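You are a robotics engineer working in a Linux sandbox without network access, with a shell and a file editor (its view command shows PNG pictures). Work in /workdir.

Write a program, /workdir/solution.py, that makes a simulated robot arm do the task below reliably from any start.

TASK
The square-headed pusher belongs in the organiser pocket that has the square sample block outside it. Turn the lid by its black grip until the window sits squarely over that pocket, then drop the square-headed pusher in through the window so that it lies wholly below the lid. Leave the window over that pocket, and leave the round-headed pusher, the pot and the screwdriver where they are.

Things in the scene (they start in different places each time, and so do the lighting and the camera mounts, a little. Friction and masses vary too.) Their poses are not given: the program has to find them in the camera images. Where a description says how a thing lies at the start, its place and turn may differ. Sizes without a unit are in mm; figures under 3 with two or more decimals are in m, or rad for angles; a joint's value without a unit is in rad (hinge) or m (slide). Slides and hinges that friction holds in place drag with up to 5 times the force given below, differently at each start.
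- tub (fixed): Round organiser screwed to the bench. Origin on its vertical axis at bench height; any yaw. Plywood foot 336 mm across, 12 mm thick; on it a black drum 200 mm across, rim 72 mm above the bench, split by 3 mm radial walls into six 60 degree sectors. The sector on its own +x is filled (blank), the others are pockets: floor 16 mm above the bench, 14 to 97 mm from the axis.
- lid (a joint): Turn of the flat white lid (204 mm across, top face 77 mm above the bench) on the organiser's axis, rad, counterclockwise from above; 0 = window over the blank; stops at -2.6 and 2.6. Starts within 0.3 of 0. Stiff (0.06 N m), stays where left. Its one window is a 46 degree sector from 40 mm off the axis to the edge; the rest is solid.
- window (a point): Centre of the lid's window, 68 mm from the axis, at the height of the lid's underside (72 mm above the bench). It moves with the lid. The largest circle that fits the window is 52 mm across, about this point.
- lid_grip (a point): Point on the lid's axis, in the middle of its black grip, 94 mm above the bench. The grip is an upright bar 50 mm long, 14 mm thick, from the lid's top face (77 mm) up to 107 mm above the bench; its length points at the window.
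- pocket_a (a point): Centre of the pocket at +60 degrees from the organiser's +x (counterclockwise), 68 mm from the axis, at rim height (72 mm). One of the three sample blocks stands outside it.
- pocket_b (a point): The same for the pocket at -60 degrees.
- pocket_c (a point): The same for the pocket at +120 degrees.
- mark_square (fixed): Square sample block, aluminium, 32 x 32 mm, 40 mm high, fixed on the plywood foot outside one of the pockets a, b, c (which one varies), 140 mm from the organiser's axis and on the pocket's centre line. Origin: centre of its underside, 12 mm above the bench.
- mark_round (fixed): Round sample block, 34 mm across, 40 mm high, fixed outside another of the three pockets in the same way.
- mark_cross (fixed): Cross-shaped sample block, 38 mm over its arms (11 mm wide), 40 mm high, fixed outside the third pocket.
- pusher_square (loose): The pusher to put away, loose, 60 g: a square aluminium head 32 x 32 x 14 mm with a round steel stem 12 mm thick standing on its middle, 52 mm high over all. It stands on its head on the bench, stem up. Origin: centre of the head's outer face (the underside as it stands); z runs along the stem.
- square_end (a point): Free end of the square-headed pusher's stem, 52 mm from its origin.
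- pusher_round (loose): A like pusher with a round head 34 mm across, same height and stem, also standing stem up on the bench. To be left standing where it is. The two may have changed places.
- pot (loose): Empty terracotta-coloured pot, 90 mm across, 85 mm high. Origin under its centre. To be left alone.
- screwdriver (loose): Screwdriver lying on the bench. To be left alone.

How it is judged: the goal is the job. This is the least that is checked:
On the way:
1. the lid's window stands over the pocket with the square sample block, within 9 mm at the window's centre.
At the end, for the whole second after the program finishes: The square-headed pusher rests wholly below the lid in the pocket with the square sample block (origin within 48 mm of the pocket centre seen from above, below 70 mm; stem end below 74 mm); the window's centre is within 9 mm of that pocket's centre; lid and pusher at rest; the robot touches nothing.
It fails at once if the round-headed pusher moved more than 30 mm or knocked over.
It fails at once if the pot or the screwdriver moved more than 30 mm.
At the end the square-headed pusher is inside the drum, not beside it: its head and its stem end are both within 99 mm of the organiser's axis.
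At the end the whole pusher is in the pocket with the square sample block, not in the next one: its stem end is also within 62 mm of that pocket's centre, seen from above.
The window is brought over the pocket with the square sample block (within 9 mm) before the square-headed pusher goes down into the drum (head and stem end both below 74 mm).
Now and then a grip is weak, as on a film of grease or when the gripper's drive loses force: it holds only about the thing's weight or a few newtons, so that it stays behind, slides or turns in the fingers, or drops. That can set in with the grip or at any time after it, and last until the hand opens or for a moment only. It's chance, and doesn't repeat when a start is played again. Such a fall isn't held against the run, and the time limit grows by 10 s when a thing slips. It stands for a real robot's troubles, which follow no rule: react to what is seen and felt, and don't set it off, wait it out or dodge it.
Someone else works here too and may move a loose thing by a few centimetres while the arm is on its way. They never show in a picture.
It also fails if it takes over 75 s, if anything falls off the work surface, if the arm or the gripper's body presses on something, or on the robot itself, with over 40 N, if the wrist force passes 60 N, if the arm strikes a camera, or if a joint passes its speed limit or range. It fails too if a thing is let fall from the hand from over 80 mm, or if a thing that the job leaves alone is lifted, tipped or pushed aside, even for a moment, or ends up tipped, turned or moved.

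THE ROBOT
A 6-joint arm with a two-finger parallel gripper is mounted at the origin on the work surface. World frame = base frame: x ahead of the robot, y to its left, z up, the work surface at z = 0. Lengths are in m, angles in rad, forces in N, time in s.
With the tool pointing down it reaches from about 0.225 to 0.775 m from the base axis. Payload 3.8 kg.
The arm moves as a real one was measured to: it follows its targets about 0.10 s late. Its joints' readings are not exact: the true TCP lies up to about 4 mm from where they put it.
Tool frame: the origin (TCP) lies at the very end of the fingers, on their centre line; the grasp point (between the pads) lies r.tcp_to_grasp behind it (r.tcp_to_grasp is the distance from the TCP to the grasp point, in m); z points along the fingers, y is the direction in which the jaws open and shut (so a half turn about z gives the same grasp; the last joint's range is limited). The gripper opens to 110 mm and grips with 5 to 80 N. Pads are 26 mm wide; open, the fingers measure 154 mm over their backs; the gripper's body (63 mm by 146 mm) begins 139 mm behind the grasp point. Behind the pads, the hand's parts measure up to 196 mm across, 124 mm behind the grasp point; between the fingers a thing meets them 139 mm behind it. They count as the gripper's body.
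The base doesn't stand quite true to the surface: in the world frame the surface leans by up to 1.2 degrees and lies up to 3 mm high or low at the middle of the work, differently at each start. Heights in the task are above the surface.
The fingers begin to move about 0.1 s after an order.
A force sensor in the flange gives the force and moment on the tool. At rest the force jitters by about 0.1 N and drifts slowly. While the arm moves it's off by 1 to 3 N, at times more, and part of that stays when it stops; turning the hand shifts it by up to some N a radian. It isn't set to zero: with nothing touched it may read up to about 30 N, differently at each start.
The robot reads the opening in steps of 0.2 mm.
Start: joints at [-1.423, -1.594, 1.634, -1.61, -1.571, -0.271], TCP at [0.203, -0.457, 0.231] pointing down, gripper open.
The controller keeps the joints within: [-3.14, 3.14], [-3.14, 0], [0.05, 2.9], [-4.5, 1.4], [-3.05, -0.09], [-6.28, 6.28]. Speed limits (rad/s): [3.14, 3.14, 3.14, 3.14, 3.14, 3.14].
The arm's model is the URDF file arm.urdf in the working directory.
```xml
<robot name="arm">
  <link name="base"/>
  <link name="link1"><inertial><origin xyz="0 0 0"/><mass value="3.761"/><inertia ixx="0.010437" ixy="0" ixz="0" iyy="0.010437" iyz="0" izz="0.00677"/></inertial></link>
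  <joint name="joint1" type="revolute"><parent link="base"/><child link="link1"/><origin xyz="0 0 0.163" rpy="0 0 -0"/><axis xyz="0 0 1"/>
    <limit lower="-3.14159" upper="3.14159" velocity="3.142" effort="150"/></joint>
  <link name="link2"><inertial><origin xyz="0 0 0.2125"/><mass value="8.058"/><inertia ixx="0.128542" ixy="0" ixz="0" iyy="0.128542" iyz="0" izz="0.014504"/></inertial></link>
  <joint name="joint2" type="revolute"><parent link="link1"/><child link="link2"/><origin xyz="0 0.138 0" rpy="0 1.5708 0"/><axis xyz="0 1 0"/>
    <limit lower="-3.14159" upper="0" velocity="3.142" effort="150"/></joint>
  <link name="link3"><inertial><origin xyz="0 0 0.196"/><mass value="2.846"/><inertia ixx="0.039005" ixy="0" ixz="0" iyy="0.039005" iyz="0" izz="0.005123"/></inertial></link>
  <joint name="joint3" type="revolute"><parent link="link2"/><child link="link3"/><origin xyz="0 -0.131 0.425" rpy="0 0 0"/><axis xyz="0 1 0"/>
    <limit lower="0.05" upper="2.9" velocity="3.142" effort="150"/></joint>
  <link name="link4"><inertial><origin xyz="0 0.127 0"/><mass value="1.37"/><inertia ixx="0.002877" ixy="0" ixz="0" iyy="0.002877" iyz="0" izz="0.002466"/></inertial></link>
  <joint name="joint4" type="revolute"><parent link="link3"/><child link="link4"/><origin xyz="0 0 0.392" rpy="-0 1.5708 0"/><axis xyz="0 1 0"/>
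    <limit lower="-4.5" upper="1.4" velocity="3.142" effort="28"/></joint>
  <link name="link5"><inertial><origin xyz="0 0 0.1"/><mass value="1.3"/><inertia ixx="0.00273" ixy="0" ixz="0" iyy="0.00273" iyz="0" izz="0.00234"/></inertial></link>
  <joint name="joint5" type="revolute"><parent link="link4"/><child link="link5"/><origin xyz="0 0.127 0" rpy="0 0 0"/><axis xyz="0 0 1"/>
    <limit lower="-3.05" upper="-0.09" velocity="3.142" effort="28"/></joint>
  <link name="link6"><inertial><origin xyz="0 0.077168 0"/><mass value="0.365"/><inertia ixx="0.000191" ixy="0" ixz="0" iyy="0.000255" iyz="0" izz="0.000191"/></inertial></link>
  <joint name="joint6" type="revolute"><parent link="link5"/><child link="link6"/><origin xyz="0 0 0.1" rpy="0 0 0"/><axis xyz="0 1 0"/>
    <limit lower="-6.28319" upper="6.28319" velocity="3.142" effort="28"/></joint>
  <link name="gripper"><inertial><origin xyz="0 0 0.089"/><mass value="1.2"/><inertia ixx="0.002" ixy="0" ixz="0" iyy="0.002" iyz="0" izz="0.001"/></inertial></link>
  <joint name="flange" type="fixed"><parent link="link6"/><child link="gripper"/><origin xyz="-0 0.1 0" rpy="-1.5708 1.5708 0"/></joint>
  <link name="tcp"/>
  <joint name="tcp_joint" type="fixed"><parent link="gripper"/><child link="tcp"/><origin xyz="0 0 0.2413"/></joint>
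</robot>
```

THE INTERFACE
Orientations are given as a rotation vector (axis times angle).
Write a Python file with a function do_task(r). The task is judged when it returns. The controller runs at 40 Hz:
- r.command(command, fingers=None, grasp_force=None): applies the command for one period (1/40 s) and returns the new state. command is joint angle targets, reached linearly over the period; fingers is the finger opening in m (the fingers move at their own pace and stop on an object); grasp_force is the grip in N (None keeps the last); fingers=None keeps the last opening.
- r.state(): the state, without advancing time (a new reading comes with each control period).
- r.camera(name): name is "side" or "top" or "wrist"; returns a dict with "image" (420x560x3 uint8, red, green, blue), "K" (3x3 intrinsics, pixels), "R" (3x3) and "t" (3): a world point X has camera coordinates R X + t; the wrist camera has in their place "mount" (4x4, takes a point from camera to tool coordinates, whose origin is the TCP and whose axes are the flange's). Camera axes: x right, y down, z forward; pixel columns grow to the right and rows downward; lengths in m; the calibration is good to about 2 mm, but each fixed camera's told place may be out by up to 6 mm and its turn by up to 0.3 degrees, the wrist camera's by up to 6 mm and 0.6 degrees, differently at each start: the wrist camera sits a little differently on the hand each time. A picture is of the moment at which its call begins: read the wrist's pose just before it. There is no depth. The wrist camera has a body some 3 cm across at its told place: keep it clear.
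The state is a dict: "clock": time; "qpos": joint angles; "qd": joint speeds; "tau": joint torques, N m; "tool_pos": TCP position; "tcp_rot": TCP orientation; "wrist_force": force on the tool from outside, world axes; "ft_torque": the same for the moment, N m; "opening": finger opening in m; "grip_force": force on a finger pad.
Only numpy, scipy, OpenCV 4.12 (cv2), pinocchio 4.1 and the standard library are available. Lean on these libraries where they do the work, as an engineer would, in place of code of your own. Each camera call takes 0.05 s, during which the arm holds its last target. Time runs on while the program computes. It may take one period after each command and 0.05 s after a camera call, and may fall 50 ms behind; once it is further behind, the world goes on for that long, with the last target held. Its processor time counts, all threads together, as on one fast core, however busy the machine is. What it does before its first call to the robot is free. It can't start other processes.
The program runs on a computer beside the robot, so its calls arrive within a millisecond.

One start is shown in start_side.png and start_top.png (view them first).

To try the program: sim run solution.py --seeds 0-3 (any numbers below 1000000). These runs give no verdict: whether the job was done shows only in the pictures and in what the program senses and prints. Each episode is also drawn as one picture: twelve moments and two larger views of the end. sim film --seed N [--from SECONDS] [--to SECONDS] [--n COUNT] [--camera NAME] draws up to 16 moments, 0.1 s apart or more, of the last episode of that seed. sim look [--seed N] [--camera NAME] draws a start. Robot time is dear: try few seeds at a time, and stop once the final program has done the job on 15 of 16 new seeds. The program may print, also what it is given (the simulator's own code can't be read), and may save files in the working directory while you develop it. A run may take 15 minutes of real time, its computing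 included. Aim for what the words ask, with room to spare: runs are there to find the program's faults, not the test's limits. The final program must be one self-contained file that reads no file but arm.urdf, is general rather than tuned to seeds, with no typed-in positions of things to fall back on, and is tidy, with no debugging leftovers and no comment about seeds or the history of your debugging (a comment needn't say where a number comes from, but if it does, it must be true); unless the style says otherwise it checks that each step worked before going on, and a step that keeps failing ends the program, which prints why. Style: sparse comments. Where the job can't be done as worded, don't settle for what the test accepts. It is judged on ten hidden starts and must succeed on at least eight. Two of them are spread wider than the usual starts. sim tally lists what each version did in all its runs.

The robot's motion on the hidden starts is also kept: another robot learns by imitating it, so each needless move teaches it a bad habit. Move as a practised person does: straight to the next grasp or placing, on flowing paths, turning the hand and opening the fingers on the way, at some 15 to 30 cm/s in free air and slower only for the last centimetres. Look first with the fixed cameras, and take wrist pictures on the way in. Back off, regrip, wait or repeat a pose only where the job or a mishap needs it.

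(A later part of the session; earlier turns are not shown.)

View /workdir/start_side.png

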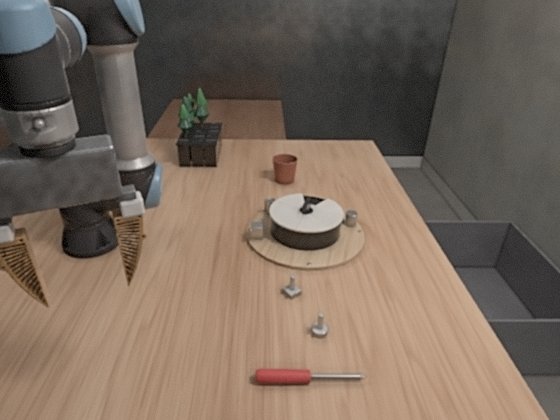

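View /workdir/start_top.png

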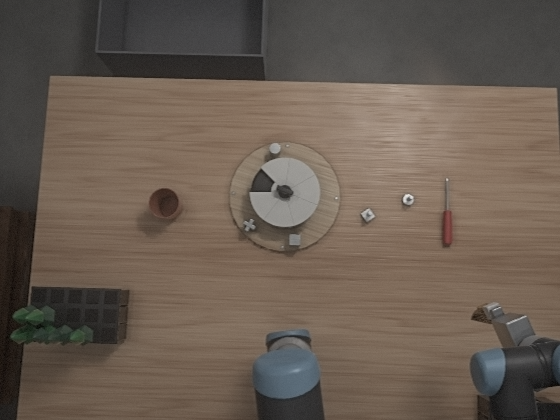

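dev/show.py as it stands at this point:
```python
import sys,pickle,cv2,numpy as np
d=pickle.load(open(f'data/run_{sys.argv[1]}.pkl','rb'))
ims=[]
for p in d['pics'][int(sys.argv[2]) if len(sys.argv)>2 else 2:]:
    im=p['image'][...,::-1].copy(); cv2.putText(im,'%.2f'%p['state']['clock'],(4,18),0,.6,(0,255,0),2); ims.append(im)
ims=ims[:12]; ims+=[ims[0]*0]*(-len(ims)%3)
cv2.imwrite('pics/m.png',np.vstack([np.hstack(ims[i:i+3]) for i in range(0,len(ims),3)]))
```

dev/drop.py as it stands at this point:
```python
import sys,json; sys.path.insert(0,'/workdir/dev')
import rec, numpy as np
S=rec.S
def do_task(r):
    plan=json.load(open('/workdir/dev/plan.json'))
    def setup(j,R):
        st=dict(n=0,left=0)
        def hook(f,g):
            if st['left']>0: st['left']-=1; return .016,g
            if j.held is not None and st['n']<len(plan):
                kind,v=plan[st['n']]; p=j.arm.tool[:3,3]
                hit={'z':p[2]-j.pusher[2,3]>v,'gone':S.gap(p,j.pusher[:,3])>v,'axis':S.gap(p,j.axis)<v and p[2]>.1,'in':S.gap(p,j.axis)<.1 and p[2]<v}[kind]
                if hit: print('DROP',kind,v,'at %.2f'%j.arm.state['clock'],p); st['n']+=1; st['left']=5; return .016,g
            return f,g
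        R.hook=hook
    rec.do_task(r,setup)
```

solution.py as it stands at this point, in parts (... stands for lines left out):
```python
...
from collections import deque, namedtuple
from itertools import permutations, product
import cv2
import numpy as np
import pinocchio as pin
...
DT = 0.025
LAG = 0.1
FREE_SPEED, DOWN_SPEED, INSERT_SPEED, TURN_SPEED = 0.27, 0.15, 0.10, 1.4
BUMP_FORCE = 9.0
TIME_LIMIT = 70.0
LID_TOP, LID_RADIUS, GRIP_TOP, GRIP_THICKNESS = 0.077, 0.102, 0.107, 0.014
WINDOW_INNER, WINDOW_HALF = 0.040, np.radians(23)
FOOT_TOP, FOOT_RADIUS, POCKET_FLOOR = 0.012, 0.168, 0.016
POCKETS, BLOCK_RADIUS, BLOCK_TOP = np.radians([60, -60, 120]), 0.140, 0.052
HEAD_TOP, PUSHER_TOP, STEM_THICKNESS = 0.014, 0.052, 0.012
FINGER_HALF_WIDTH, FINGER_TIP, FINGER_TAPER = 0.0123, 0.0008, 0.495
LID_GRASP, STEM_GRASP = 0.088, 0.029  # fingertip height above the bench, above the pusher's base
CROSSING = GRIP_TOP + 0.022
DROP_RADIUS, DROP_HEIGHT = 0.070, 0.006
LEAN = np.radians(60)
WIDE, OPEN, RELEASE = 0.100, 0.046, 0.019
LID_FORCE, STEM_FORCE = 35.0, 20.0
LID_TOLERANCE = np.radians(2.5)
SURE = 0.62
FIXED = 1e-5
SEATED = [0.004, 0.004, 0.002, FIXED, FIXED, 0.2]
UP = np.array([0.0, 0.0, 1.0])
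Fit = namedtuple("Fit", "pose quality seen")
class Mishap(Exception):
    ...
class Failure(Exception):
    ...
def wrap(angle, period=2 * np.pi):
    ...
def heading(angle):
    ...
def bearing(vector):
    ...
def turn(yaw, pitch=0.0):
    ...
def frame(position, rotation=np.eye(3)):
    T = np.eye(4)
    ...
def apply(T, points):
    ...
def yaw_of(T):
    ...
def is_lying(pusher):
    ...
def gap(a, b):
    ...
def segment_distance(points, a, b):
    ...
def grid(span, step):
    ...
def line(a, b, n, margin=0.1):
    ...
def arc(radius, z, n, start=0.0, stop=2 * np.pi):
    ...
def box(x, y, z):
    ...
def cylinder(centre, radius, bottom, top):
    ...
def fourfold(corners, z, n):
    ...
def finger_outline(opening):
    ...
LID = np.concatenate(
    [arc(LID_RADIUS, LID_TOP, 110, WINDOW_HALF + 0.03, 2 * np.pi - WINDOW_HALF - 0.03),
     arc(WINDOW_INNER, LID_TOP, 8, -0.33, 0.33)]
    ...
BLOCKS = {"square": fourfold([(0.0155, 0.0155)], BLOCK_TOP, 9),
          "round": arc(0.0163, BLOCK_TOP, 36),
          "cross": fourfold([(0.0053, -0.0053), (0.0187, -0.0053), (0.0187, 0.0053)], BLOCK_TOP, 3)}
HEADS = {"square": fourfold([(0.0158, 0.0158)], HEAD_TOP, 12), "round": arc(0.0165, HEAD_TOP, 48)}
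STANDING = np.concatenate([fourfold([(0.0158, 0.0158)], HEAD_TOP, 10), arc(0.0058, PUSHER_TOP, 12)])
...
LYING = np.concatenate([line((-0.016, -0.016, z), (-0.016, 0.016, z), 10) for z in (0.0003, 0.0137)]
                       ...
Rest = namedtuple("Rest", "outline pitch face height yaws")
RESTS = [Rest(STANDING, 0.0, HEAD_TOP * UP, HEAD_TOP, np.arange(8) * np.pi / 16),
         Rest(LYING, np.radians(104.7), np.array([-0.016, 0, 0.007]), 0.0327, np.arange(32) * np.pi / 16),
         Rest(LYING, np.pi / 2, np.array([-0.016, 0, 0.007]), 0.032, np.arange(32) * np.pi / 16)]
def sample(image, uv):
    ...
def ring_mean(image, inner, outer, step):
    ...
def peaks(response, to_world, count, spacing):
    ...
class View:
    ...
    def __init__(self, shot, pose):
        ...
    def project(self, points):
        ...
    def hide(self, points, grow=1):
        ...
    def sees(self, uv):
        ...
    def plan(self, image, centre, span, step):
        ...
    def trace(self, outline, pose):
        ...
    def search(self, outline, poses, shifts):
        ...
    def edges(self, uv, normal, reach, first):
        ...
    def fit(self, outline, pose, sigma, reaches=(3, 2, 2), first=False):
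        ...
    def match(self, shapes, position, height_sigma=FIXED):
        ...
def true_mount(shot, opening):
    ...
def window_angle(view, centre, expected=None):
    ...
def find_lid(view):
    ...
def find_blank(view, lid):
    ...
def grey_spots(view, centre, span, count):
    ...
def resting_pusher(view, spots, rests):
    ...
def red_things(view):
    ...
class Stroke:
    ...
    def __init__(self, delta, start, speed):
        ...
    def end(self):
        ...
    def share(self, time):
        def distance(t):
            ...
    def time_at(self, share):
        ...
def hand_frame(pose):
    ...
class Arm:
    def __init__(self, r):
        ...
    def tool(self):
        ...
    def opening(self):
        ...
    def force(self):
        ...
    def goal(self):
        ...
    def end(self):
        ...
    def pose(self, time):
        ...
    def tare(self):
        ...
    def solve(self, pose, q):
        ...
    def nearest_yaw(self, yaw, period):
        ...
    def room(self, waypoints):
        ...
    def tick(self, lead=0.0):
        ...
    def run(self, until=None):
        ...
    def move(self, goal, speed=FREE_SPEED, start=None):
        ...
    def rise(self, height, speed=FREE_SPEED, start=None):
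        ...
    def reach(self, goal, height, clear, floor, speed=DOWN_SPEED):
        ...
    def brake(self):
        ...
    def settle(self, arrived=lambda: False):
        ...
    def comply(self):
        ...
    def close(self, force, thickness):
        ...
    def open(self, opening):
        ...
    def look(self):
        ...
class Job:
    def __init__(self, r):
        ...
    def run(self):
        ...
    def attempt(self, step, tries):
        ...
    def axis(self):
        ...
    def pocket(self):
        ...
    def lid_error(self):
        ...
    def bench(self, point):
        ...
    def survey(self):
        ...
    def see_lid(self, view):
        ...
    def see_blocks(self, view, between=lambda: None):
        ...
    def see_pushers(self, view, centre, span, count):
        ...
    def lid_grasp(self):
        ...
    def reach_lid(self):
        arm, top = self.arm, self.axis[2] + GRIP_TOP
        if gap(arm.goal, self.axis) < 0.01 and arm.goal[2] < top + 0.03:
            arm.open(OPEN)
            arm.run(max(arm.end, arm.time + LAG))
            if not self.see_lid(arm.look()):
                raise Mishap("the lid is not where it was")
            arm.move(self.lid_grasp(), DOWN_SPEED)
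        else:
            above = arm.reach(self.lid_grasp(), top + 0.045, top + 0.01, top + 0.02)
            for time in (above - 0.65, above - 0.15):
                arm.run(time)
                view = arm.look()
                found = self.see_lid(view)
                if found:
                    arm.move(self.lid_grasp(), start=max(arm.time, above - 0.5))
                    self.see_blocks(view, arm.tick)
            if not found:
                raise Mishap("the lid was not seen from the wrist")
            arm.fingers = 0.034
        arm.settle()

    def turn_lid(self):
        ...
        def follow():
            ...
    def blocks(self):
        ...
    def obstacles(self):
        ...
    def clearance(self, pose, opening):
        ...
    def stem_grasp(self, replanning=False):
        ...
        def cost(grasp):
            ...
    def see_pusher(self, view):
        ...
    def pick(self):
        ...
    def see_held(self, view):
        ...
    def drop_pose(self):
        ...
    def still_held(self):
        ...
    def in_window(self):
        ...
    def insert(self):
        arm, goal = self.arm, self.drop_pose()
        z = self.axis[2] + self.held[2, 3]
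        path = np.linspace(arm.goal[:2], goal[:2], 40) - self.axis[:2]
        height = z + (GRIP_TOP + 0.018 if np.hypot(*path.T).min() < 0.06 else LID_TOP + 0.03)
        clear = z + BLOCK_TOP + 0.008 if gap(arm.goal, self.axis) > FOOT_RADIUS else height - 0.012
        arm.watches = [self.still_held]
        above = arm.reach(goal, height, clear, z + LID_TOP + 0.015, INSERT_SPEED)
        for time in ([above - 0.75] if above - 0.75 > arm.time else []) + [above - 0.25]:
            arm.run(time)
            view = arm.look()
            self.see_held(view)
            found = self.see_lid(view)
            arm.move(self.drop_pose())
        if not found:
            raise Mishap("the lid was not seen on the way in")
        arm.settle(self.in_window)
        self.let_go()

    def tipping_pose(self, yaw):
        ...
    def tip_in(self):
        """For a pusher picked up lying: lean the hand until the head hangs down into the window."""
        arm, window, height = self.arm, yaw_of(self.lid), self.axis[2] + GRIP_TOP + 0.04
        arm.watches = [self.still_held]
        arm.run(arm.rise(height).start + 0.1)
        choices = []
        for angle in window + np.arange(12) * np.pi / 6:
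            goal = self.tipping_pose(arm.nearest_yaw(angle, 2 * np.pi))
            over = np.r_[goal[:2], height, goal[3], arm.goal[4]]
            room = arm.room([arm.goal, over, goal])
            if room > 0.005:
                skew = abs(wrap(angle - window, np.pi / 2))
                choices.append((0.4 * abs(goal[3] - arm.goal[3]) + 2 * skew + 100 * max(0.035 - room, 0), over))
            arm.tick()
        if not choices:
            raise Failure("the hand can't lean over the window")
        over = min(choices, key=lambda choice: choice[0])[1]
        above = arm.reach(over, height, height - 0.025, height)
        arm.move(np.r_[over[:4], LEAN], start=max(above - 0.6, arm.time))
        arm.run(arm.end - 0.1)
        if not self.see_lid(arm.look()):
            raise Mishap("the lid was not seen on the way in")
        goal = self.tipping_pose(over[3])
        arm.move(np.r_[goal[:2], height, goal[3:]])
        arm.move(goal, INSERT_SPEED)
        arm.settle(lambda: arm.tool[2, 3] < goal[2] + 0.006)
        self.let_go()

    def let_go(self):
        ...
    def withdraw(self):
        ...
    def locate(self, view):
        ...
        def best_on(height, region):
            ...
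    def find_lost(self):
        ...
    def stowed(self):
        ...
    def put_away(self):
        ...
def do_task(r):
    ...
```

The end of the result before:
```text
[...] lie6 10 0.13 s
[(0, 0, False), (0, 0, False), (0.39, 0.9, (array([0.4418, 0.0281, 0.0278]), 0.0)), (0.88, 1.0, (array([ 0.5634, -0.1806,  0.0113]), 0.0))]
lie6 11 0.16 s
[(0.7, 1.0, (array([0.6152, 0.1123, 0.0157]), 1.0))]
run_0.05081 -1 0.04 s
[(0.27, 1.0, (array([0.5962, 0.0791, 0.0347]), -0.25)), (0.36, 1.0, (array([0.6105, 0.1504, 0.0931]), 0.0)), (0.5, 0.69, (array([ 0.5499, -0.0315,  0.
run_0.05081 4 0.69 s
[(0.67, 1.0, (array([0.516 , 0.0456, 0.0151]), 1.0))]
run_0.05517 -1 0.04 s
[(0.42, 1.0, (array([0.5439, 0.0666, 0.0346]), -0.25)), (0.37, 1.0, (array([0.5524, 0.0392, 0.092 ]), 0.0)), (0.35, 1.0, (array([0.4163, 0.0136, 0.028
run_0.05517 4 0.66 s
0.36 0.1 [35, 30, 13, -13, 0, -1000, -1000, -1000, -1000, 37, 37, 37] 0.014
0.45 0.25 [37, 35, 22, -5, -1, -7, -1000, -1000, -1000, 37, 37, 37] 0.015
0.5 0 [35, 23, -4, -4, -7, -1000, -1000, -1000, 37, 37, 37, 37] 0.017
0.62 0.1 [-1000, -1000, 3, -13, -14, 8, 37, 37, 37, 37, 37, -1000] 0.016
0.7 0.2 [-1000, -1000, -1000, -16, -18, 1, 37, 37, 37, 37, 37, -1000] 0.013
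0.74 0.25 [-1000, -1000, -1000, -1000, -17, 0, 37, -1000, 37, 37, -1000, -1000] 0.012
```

```bash
cd /workdir; echo '[["gone",0.04]]' > dev/plan.json; sim run dev/drop.py --seeds 5-6 | grep -v "^      [0-5]\.[0-9]* see"
```

```text
seed 5: ran (22.87 s)
  peaks (forces smoothed over 0.04 s; joint_speed as a share of its limit): {'wrist_N': 6.09, 'joint_speed': 0.61}
  printed:
      7.47 see_pushers ->True (array([ 557.6, -332.1,   -8.2]), '21.4') (35 ms)
      7.97 see_pushers ->True (array([ 558. , -332.7,   -8.3]), '21.2') (35 ms)
    DROP gone 0.04 at 9.75 [ 0.5518 -0.2921  0.1348]
    10.1 s, put_away: the pusher slipped out
      10.55 see_lid ->False (array([517.7, 208.5,  -0.9]), 'err -0.3', array([ 0.07, -0.69])) (7 ms)
    [(0, 0, False), (0, 0, False), (0, 0, False), (np.float64(0.91), np.float64(0.98), (array([ 0.548 , -0.2396,  0.0093]), np.float64(0.0)))]
      17.02 see_lid ->False (array([517.7, 208.5,  -0.9]), 'err -0.3', array([ 0.07, -0.69])) (12 ms)
    17.0 s, put_away: the lid was not seen on the way in
      17.93 see_lid ->False (array([517.7, 208.5,  -0.9]), 'err -0.3', array([ 0.07, -0.69])) (15 ms)
    17.9 s, put_away: the lid was not seen on the way in
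      18.82 see_lid ->False (array([517.7, 208.5,  -0.9]), 'err -0.3', array([ 0.07, -0.69])) (12 ms)
    18.8 s, put_away: the lid was not seen on the way in
      19.73 see_lid ->False (array([517.7, 208.5,  -0.9]), 'err -0.3', array([ 0.07, -0.69])) (11 ms)
    19.7 s, put_away: the lid was not seen on the way in
      20.62 see_lid ->False (array([517.7, 208.5,  -0.9]), 'err -0.3', array([ 0.07, -0.69])) (12 ms)
    20.6 s, put_away: the lid was not seen on the way in
      21.52 see_lid ->False (array([517.7, 208.5,  -0.9]), 'err -0.3', array([ 0.07, -0.69])) (8 ms)
    21.5 s, put_away: the lid was not seen on the way in
    gave up: put_away: the lid was not seen on the way in
    votes [[1.7, 2.8, 0.9], [2.7, 1.6, 1.1], [0.7, 0.6, 0.8]]
    KEY 0.05229
seed 6: ran (20.37 s)
  peaks (forces smoothed over 0.04 s; joint_speed as a share of its limit): {'wrist_N': 7.89, 'joint_speed': 0.54}
  printed:
      6.97 see_pushers ->True (array([ 547.2, -282.6,   -5. ]), '88.3') (35 ms)
      7.47 see_pushers ->True (array([ 547.2, -281.6,   -4.4]), '88.3') (24 ms)
    DROP gone 0.04 at 9.25 [ 0.5396 -0.2413  0.1368]
    9.6 s, put_away: the pusher slipped out
      10.05 see_lid ->False (array([452.9, 193.2,   1.2]), 'err -0.3', array([ 1.24, -0.49])) (11 ms)
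    [(0, 0, False), (0, 0, False), (0, 0, False), (np.float64(0.81), np.float64(1.0), (array([ 0.5536, -0.1773,  0.0116]), np.float64(0.0)))]
      16.43 see_lid ->True (array([452.8, 194. ,   2.3]), 'err -0.0', array([ 1.18, -0.46])) (12 ms)
      19.02 see_lid ->True (array([453.1, 191.7,   1.4]), 'err -0.4', array([ 1.19, -0.46])) (8 ms)
    [(np.float64(0.73), np.float64(1.0), (array([0.4739, 0.1175, 0.0152]), np.float64(1.0)))]
    done: the pusher is in its pocket
    votes [[0.9, 1.0, 1.8], [2.7, 1.6, 1.1], [0.8, 1.0, 0.3]]
    KEY 0.03158
seed 5 drawn, picture: /workdir/pics/film_19_5.png
seed 6 drawn, picture: /workdir/pics/film_19_6.png
2 run
```

```bash
cd /workdir; python3 dev/show.py 0.05229 7; cp pics/m.png pics/m2.png; python3 dev/show.py 0.03158 7; python3 -c "
import cv2,numpy as np
cv2.imwrite('pics/m.png',np.vstack([cv2.imread('pics/m2.png')[:840],cv2.imread('pics/m.png')]))"; cp data/run_0.05229.pkl data/tip5.pkl; cp data/run_0.03158.pkl data/tip6.pkl; sim film --seed 6 --from 12 --to 19.5 --n 16
```

View /workdir/pics/m.png

View /workdir/pics/film_19_6.png

```text
picture: /workdir/pics/part_0_6.png
```

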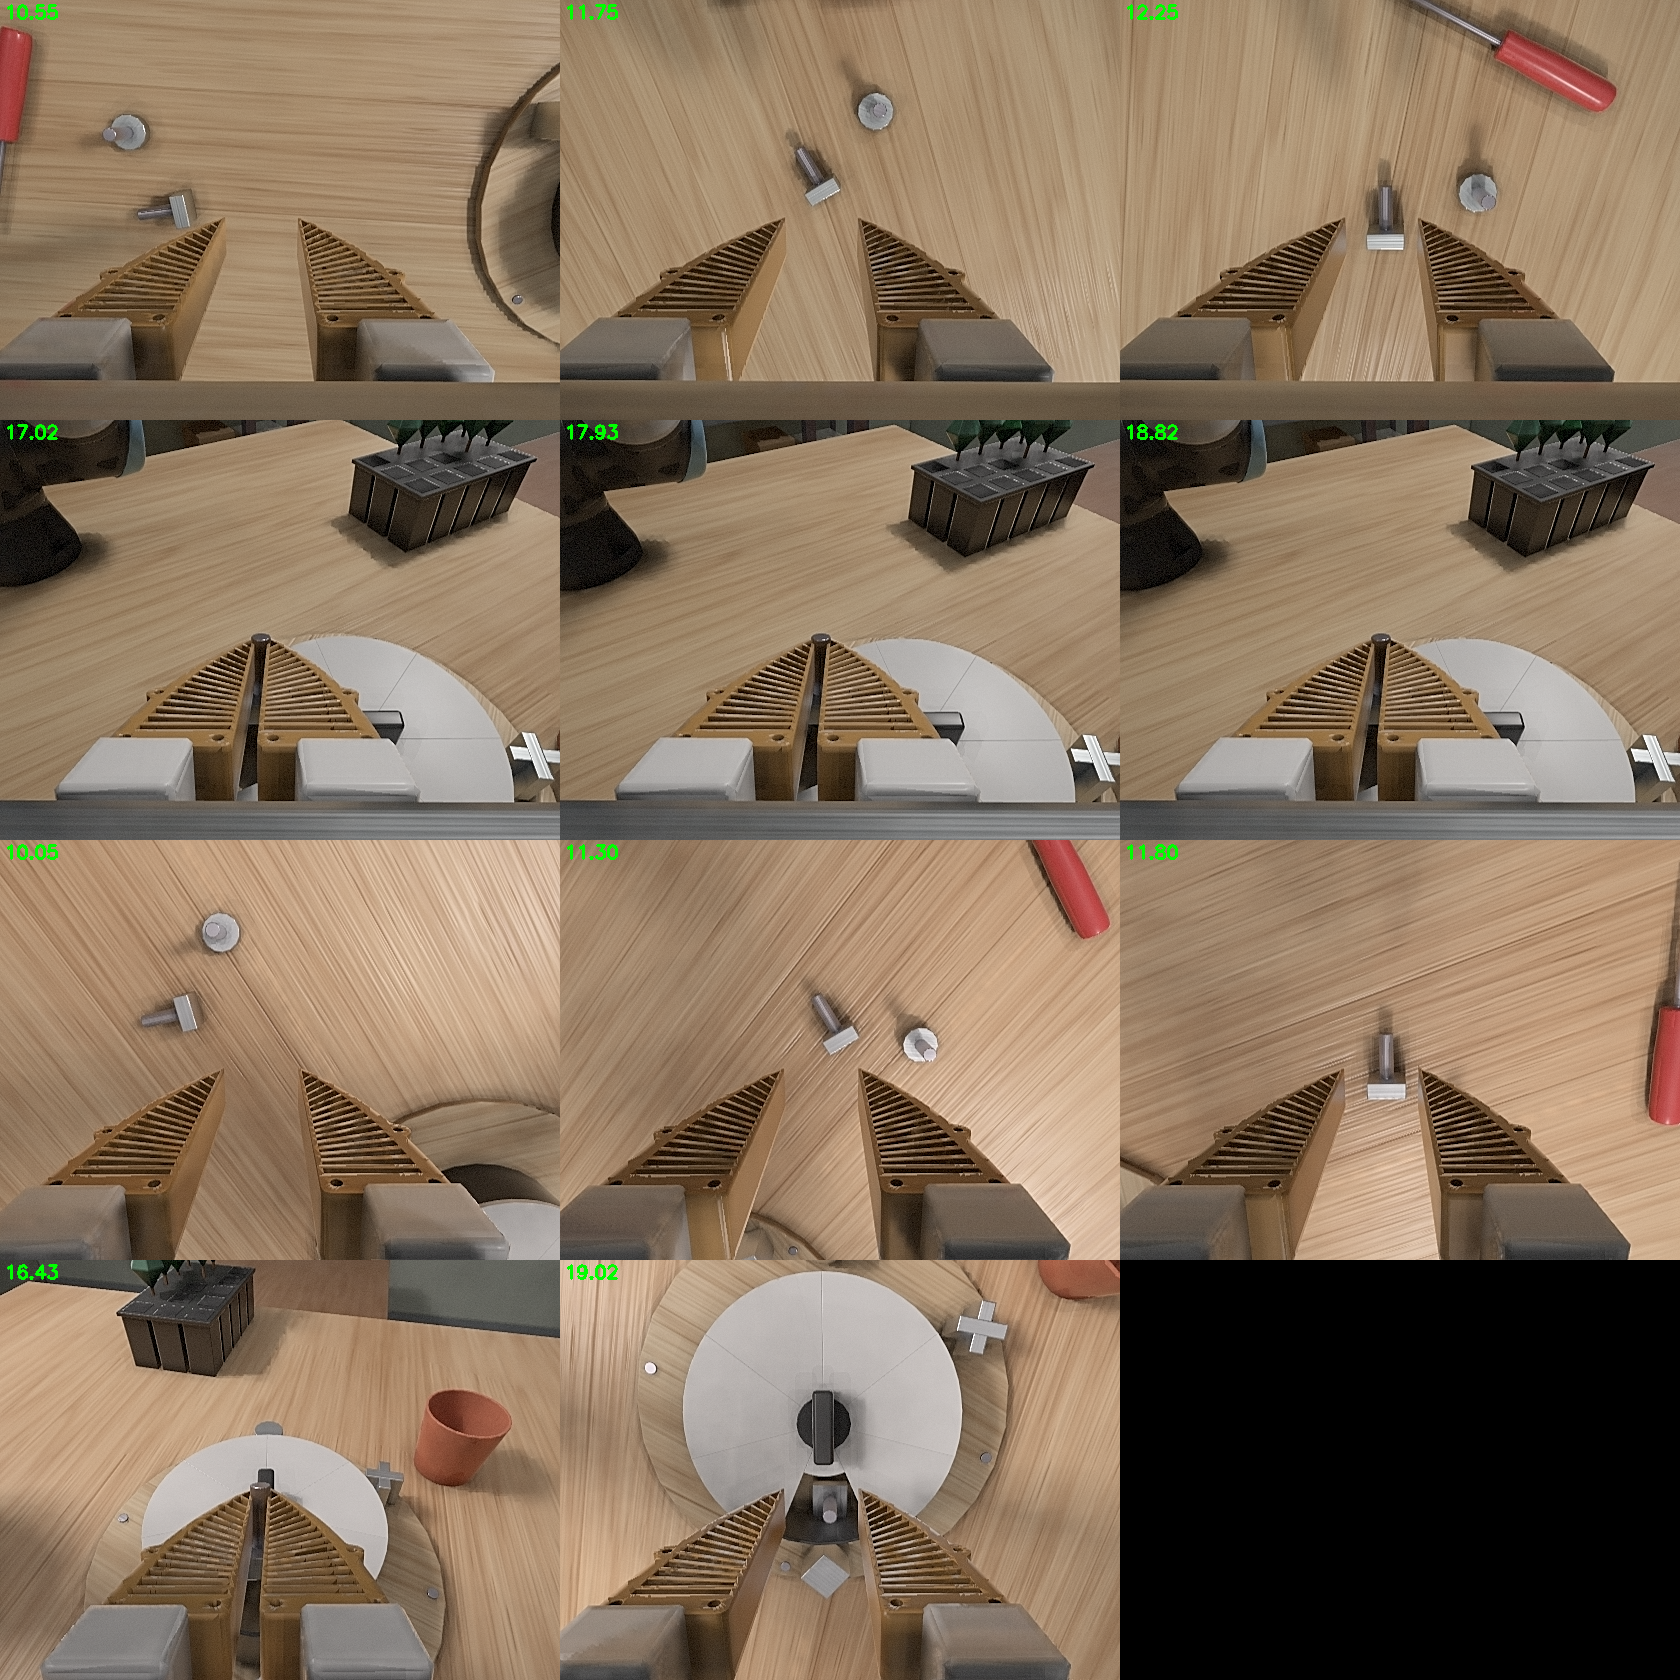

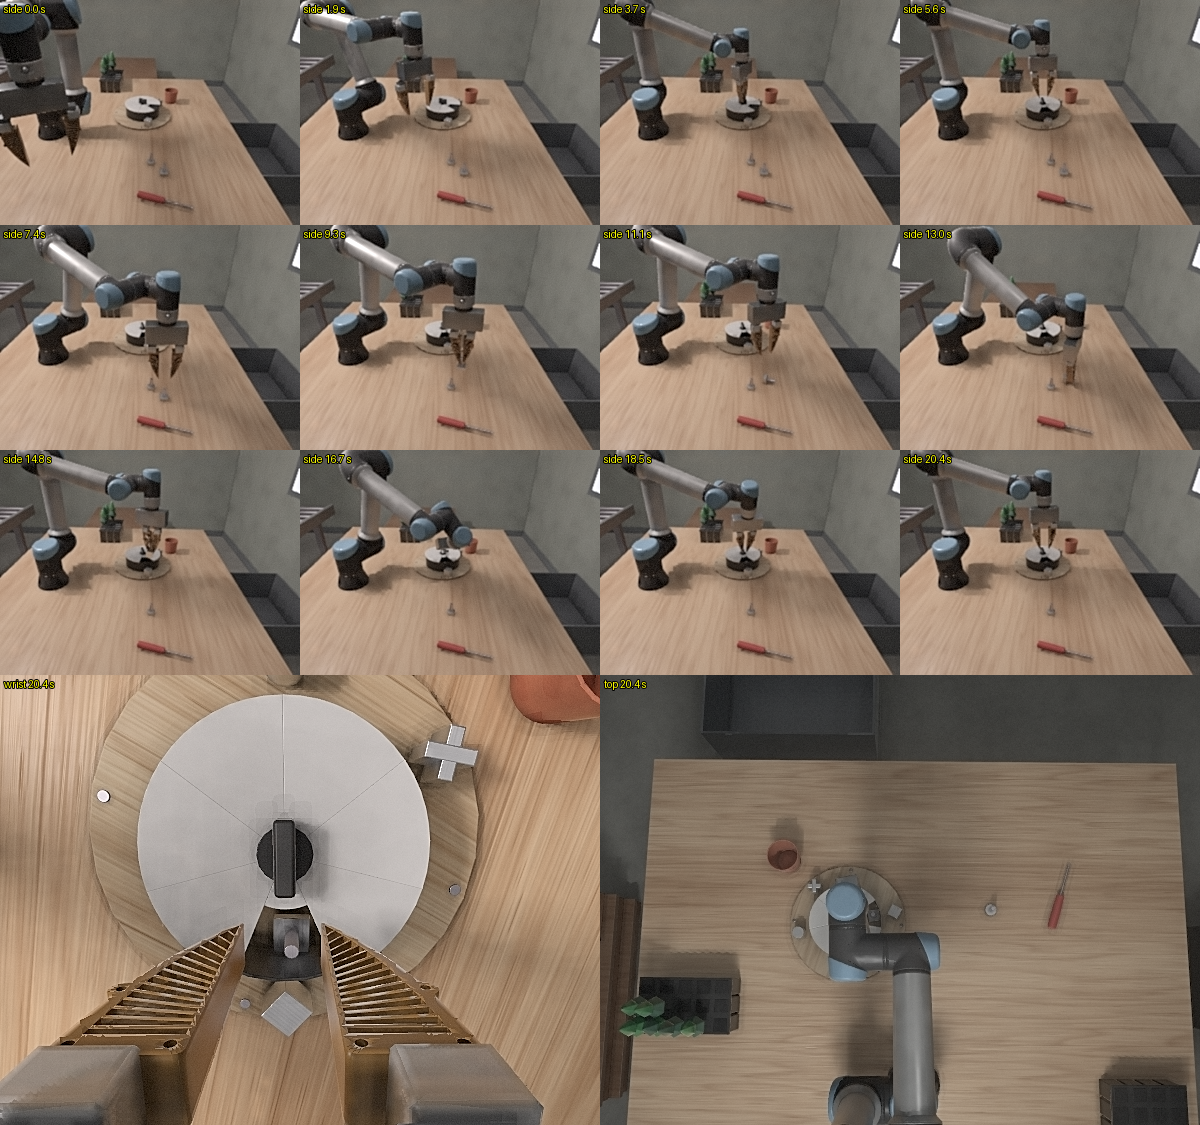

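```bash
cd /workdir; python3 - <<'E'
s=open('solution.py').read()
def rep(a,b):
    global s
    assert s.count(a)==1,a
    s=s.replace(a,b)
def between(a,b,new):
    global s
    i=s.index(a); j=s.index(b,i); s=s[:i]+new+s[j:]
between("        arm.move(np.r_[over[:4], LEAN], start","        arm.settle(lambda: arm.tool[2, 3] < goal[2] + 0.006)",'''        arm.run(above - 0.4)
        self.see_lid(arm.look())
        goal = self.tipping_pose(over[3])
        lean = arm.move(np.r_[goal[:2], height, goal[3:]])
        arm.move(goal, INSERT_SPEED, max(lean.end - 0.2, above))
        arm.run(lean.end)
''')
rep('''            found = self.see_lid(view)
            arm.move(self.drop_pose())
        if not found:
            raise Mishap("the lid was not seen on the way in")
''','''            self.see_lid(view)
            arm.move(self.drop_pose())
''')
open('solution.py','w').write(s)
s=open('dev/drop.py').read()
rep("plan=json.load(open('/workdir/dev/plan.json'))","plans=json.load(open('/workdir/dev/plan.json')); plan=plans[0]; json.dump(plans[1:],open('/workdir/dev/plan.json','w'))")
rep("return .016,g\n            if j.held","return st['f'],g\n            if j.held")
rep("st=dict(n=0,left=0)","st=dict(n=0,left=0,f=.016)")
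rep("            return f,g\n        R.hook","            return f,g\n        R.hook")
rep("            if j.held is not None and st['n']<len(plan):","""            if st['n']<len(plan) and plan[st['n']][0]=='lid':
                if j.arm.state['grip_force']>20 and abs(j.arm.state['qd'][5])>1: print('LID SLIP'); st.update(n=st['n']+1,left=14,f=plan[st['n']][1])
            elif j.held is not None and st['n']<len(plan):""")
rep("st['left']=5;","st['left']=5; st['f']=.016;")
open('dev/drop.py','w').write(s)
E
cat > dev/one.sh <<'E'
#!/bin/bash
echo "[$2]" > dev/plan.json; sim run dev/drop.py --seeds $1 | grep -v " see_\(lid\|pushers\|held\)" | sed 's/np.float64//g'
E
chmod +x dev/one.sh; dev/one.sh 8 '[["lid",0.03],["axis",0.235]]'; dev/one.sh 2 '[["axis",0.12]]';  dev/one.sh 7 '[["axis",0.2]]'; dev/one.sh 4 '[["axis",0.09]]'
```

```text
seed 8: ran (18.17 s, 0.07 s of it while the program computed)
  peaks (forces smoothed over 0.04 s; joint_speed as a share of its limit): {'wrist_N': 6.98, 'joint_speed': 0.5}; upsets: ['pusher_square was moved 16 mm at 8.0 s']
  printed:
    LID SLIP
    4.5 s, turn_lid: the lid's grip turned in the fingers
    DROP axis 0.235 at 10.60 [ 0.5157 -0.0423  0.1512]
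    10.9 s, put_away: the pusher slipped out
    [(0, 0, False), ((0.38), (0.75), (array([0.4903, 0.1113, 0.0893]), (-0.0))), ((0.4), (0.94), (array([0.623 , 0.0503, 0.0257]), (-0.25))), ((0.75), (1.0), (array([ 0.5334, -0.0299, -0.0049]), (1.0)))]
    [((0.63), (1.0), (array([0.5765, 0.2527, 0.0123]), (1.0)))]
    done: the pusher is in its pocket
    votes [[0.9, 0.7, 1.9], [1.0, 0.8, 0.5], [1.6, 2.5, 0.9]]
    KEY 0.02141
seed 8 drawn, picture: /workdir/pics/film_20_8.png
1 run
seed 2: ran (17.51 s, 0.31 s of it while the program computed)
  peaks (forces smoothed over 0.04 s; joint_speed as a share of its limit): {'wrist_N': 6.33, 'joint_speed': 0.46}; upsets: ['pusher_square was moved 19 mm at 6.7 s']
  printed:
    DROP axis 0.12 at 10.07 [0.4989 0.0403 0.1526]
    10.4 s, put_away: the pusher slipped out
    [((0.46), (0.85), (array([0.4382, 0.1443, 0.0302]), (0.0))), ((0.44), (0.71), (array([0.5117, 0.1594, 0.0945]), (-0.25))), ((0.39), (0.73), (array([0.4325, 0.0425, 0.0088]), (1.0))), (0.0, 0.0, False)]
    [((0.32), (0.9), (array([0.4875, 0.1612, 0.0143]), (1.0))), ((0.72), (1.0), (array([0.4847, 0.101 , 0.0742]), (1.0))), ((0.45), (0.67), (array([0.4298, 0.0341, 0.0246]), (0.0))), (0.0, 0.0, False)]
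    [((0.63), (1.0), (array([0.4703, 0.177 , 0.0129]), (1.0)))]
    done: the pusher is in its pocket
    votes [[1.3, 1.2, 2.7], [1.8, 1.2, 0.7], [1.4, 1.8, 0.7]]
    KEY 0.03442
seed 2 drawn, picture: /workdir/pics/film_21_2.png
1 run
seed 7: ran (18.35 s, 0.5 s of it while the program computed)
  peaks (forces smoothed over 0.04 s; joint_speed as a share of its limit): {'wrist_N': 5.58, 'joint_speed': 0.44}
  printed:
    DROP axis 0.2 at 9.47 [ 0.4898 -0.0899  0.1535]
    9.8 s, put_away: the pusher slipped out
    [((0.42), (0.94), (array([0.5894, 0.0836, 0.0346]), (-0.25))), ((0.51), (1.0), (array([0.6415, 0.0968, 0.0769]), (1.0))), (0.0, 0.0, False), (0.0, 0.0, False)]
    [((0.38), (0.9), (array([0.5908, 0.0864, 0.0342]), (-0.25))), ((0.52), (1.0), (array([0.5334, 0.0053, 0.0914]), (0.0))), ((0.65), (0.9), (array([ 0.5228, -0.0331,  0.0097]), (1.0))), (0.0, 0.0, False)]
    [((0.64), (1.0), (array([0.6144, 0.1129, 0.015 ]), (1.0)))]
    done: the pusher is in its pocket
    votes [[1.1, 1.1, 2.6], [1.2, 1.9, 0.6], [1.0, 0.7, 0.5]]
    KEY 0.05081
seed 7 drawn, picture: /workdir/pics/film_22_7.png
1 run
seed 4: ran (13.72 s, 0.19 s of it while the program computed)
  peaks (forces smoothed over 0.04 s; joint_speed as a share of its limit): {'wrist_N': 4.3, 'joint_speed': 0.68}
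  printed:
    DROP axis 0.09 at 9.40 [0.5145 0.0306 0.1355]
    9.7 s, put_away: the pusher slipped out
    [((0.43), (0.75), (array([0.513 , 0.0647, 0.0153]), (1.0))), ((0.3), (0.81), (array([0.4938, 0.0679, 0.0768]), (1.0))), ((0.3), (0.6), (array([0.4203, 0.1496, 0.0321]), (-0.25))), (0.0, 0.0, False)]
    [((0.47), (0.71), (array([0.5275, 0.0609, 0.0318]), (-0.0))), ((0.44), (0.79), (array([0.5163, 0.0868, 0.0932]), (0.0))), ((0.4), (1.0), (array([0.3961, 0.0028, 0.0322]), (-0.25))), (0.0, 0.0, False)]
    [((0.66), (1.0), (array([0.5138, 0.0641, 0.0152]), (1.0)))]
    done: the pusher is in its pocket
    votes [[2.8, 1.6, 1.1], [0.9, 0.8, 1.6], [1.2, 1.7, 0.5]]
    KEY 0.05517
seed 4 drawn, picture: /workdir/pics/film_23_4.png
1 run
```

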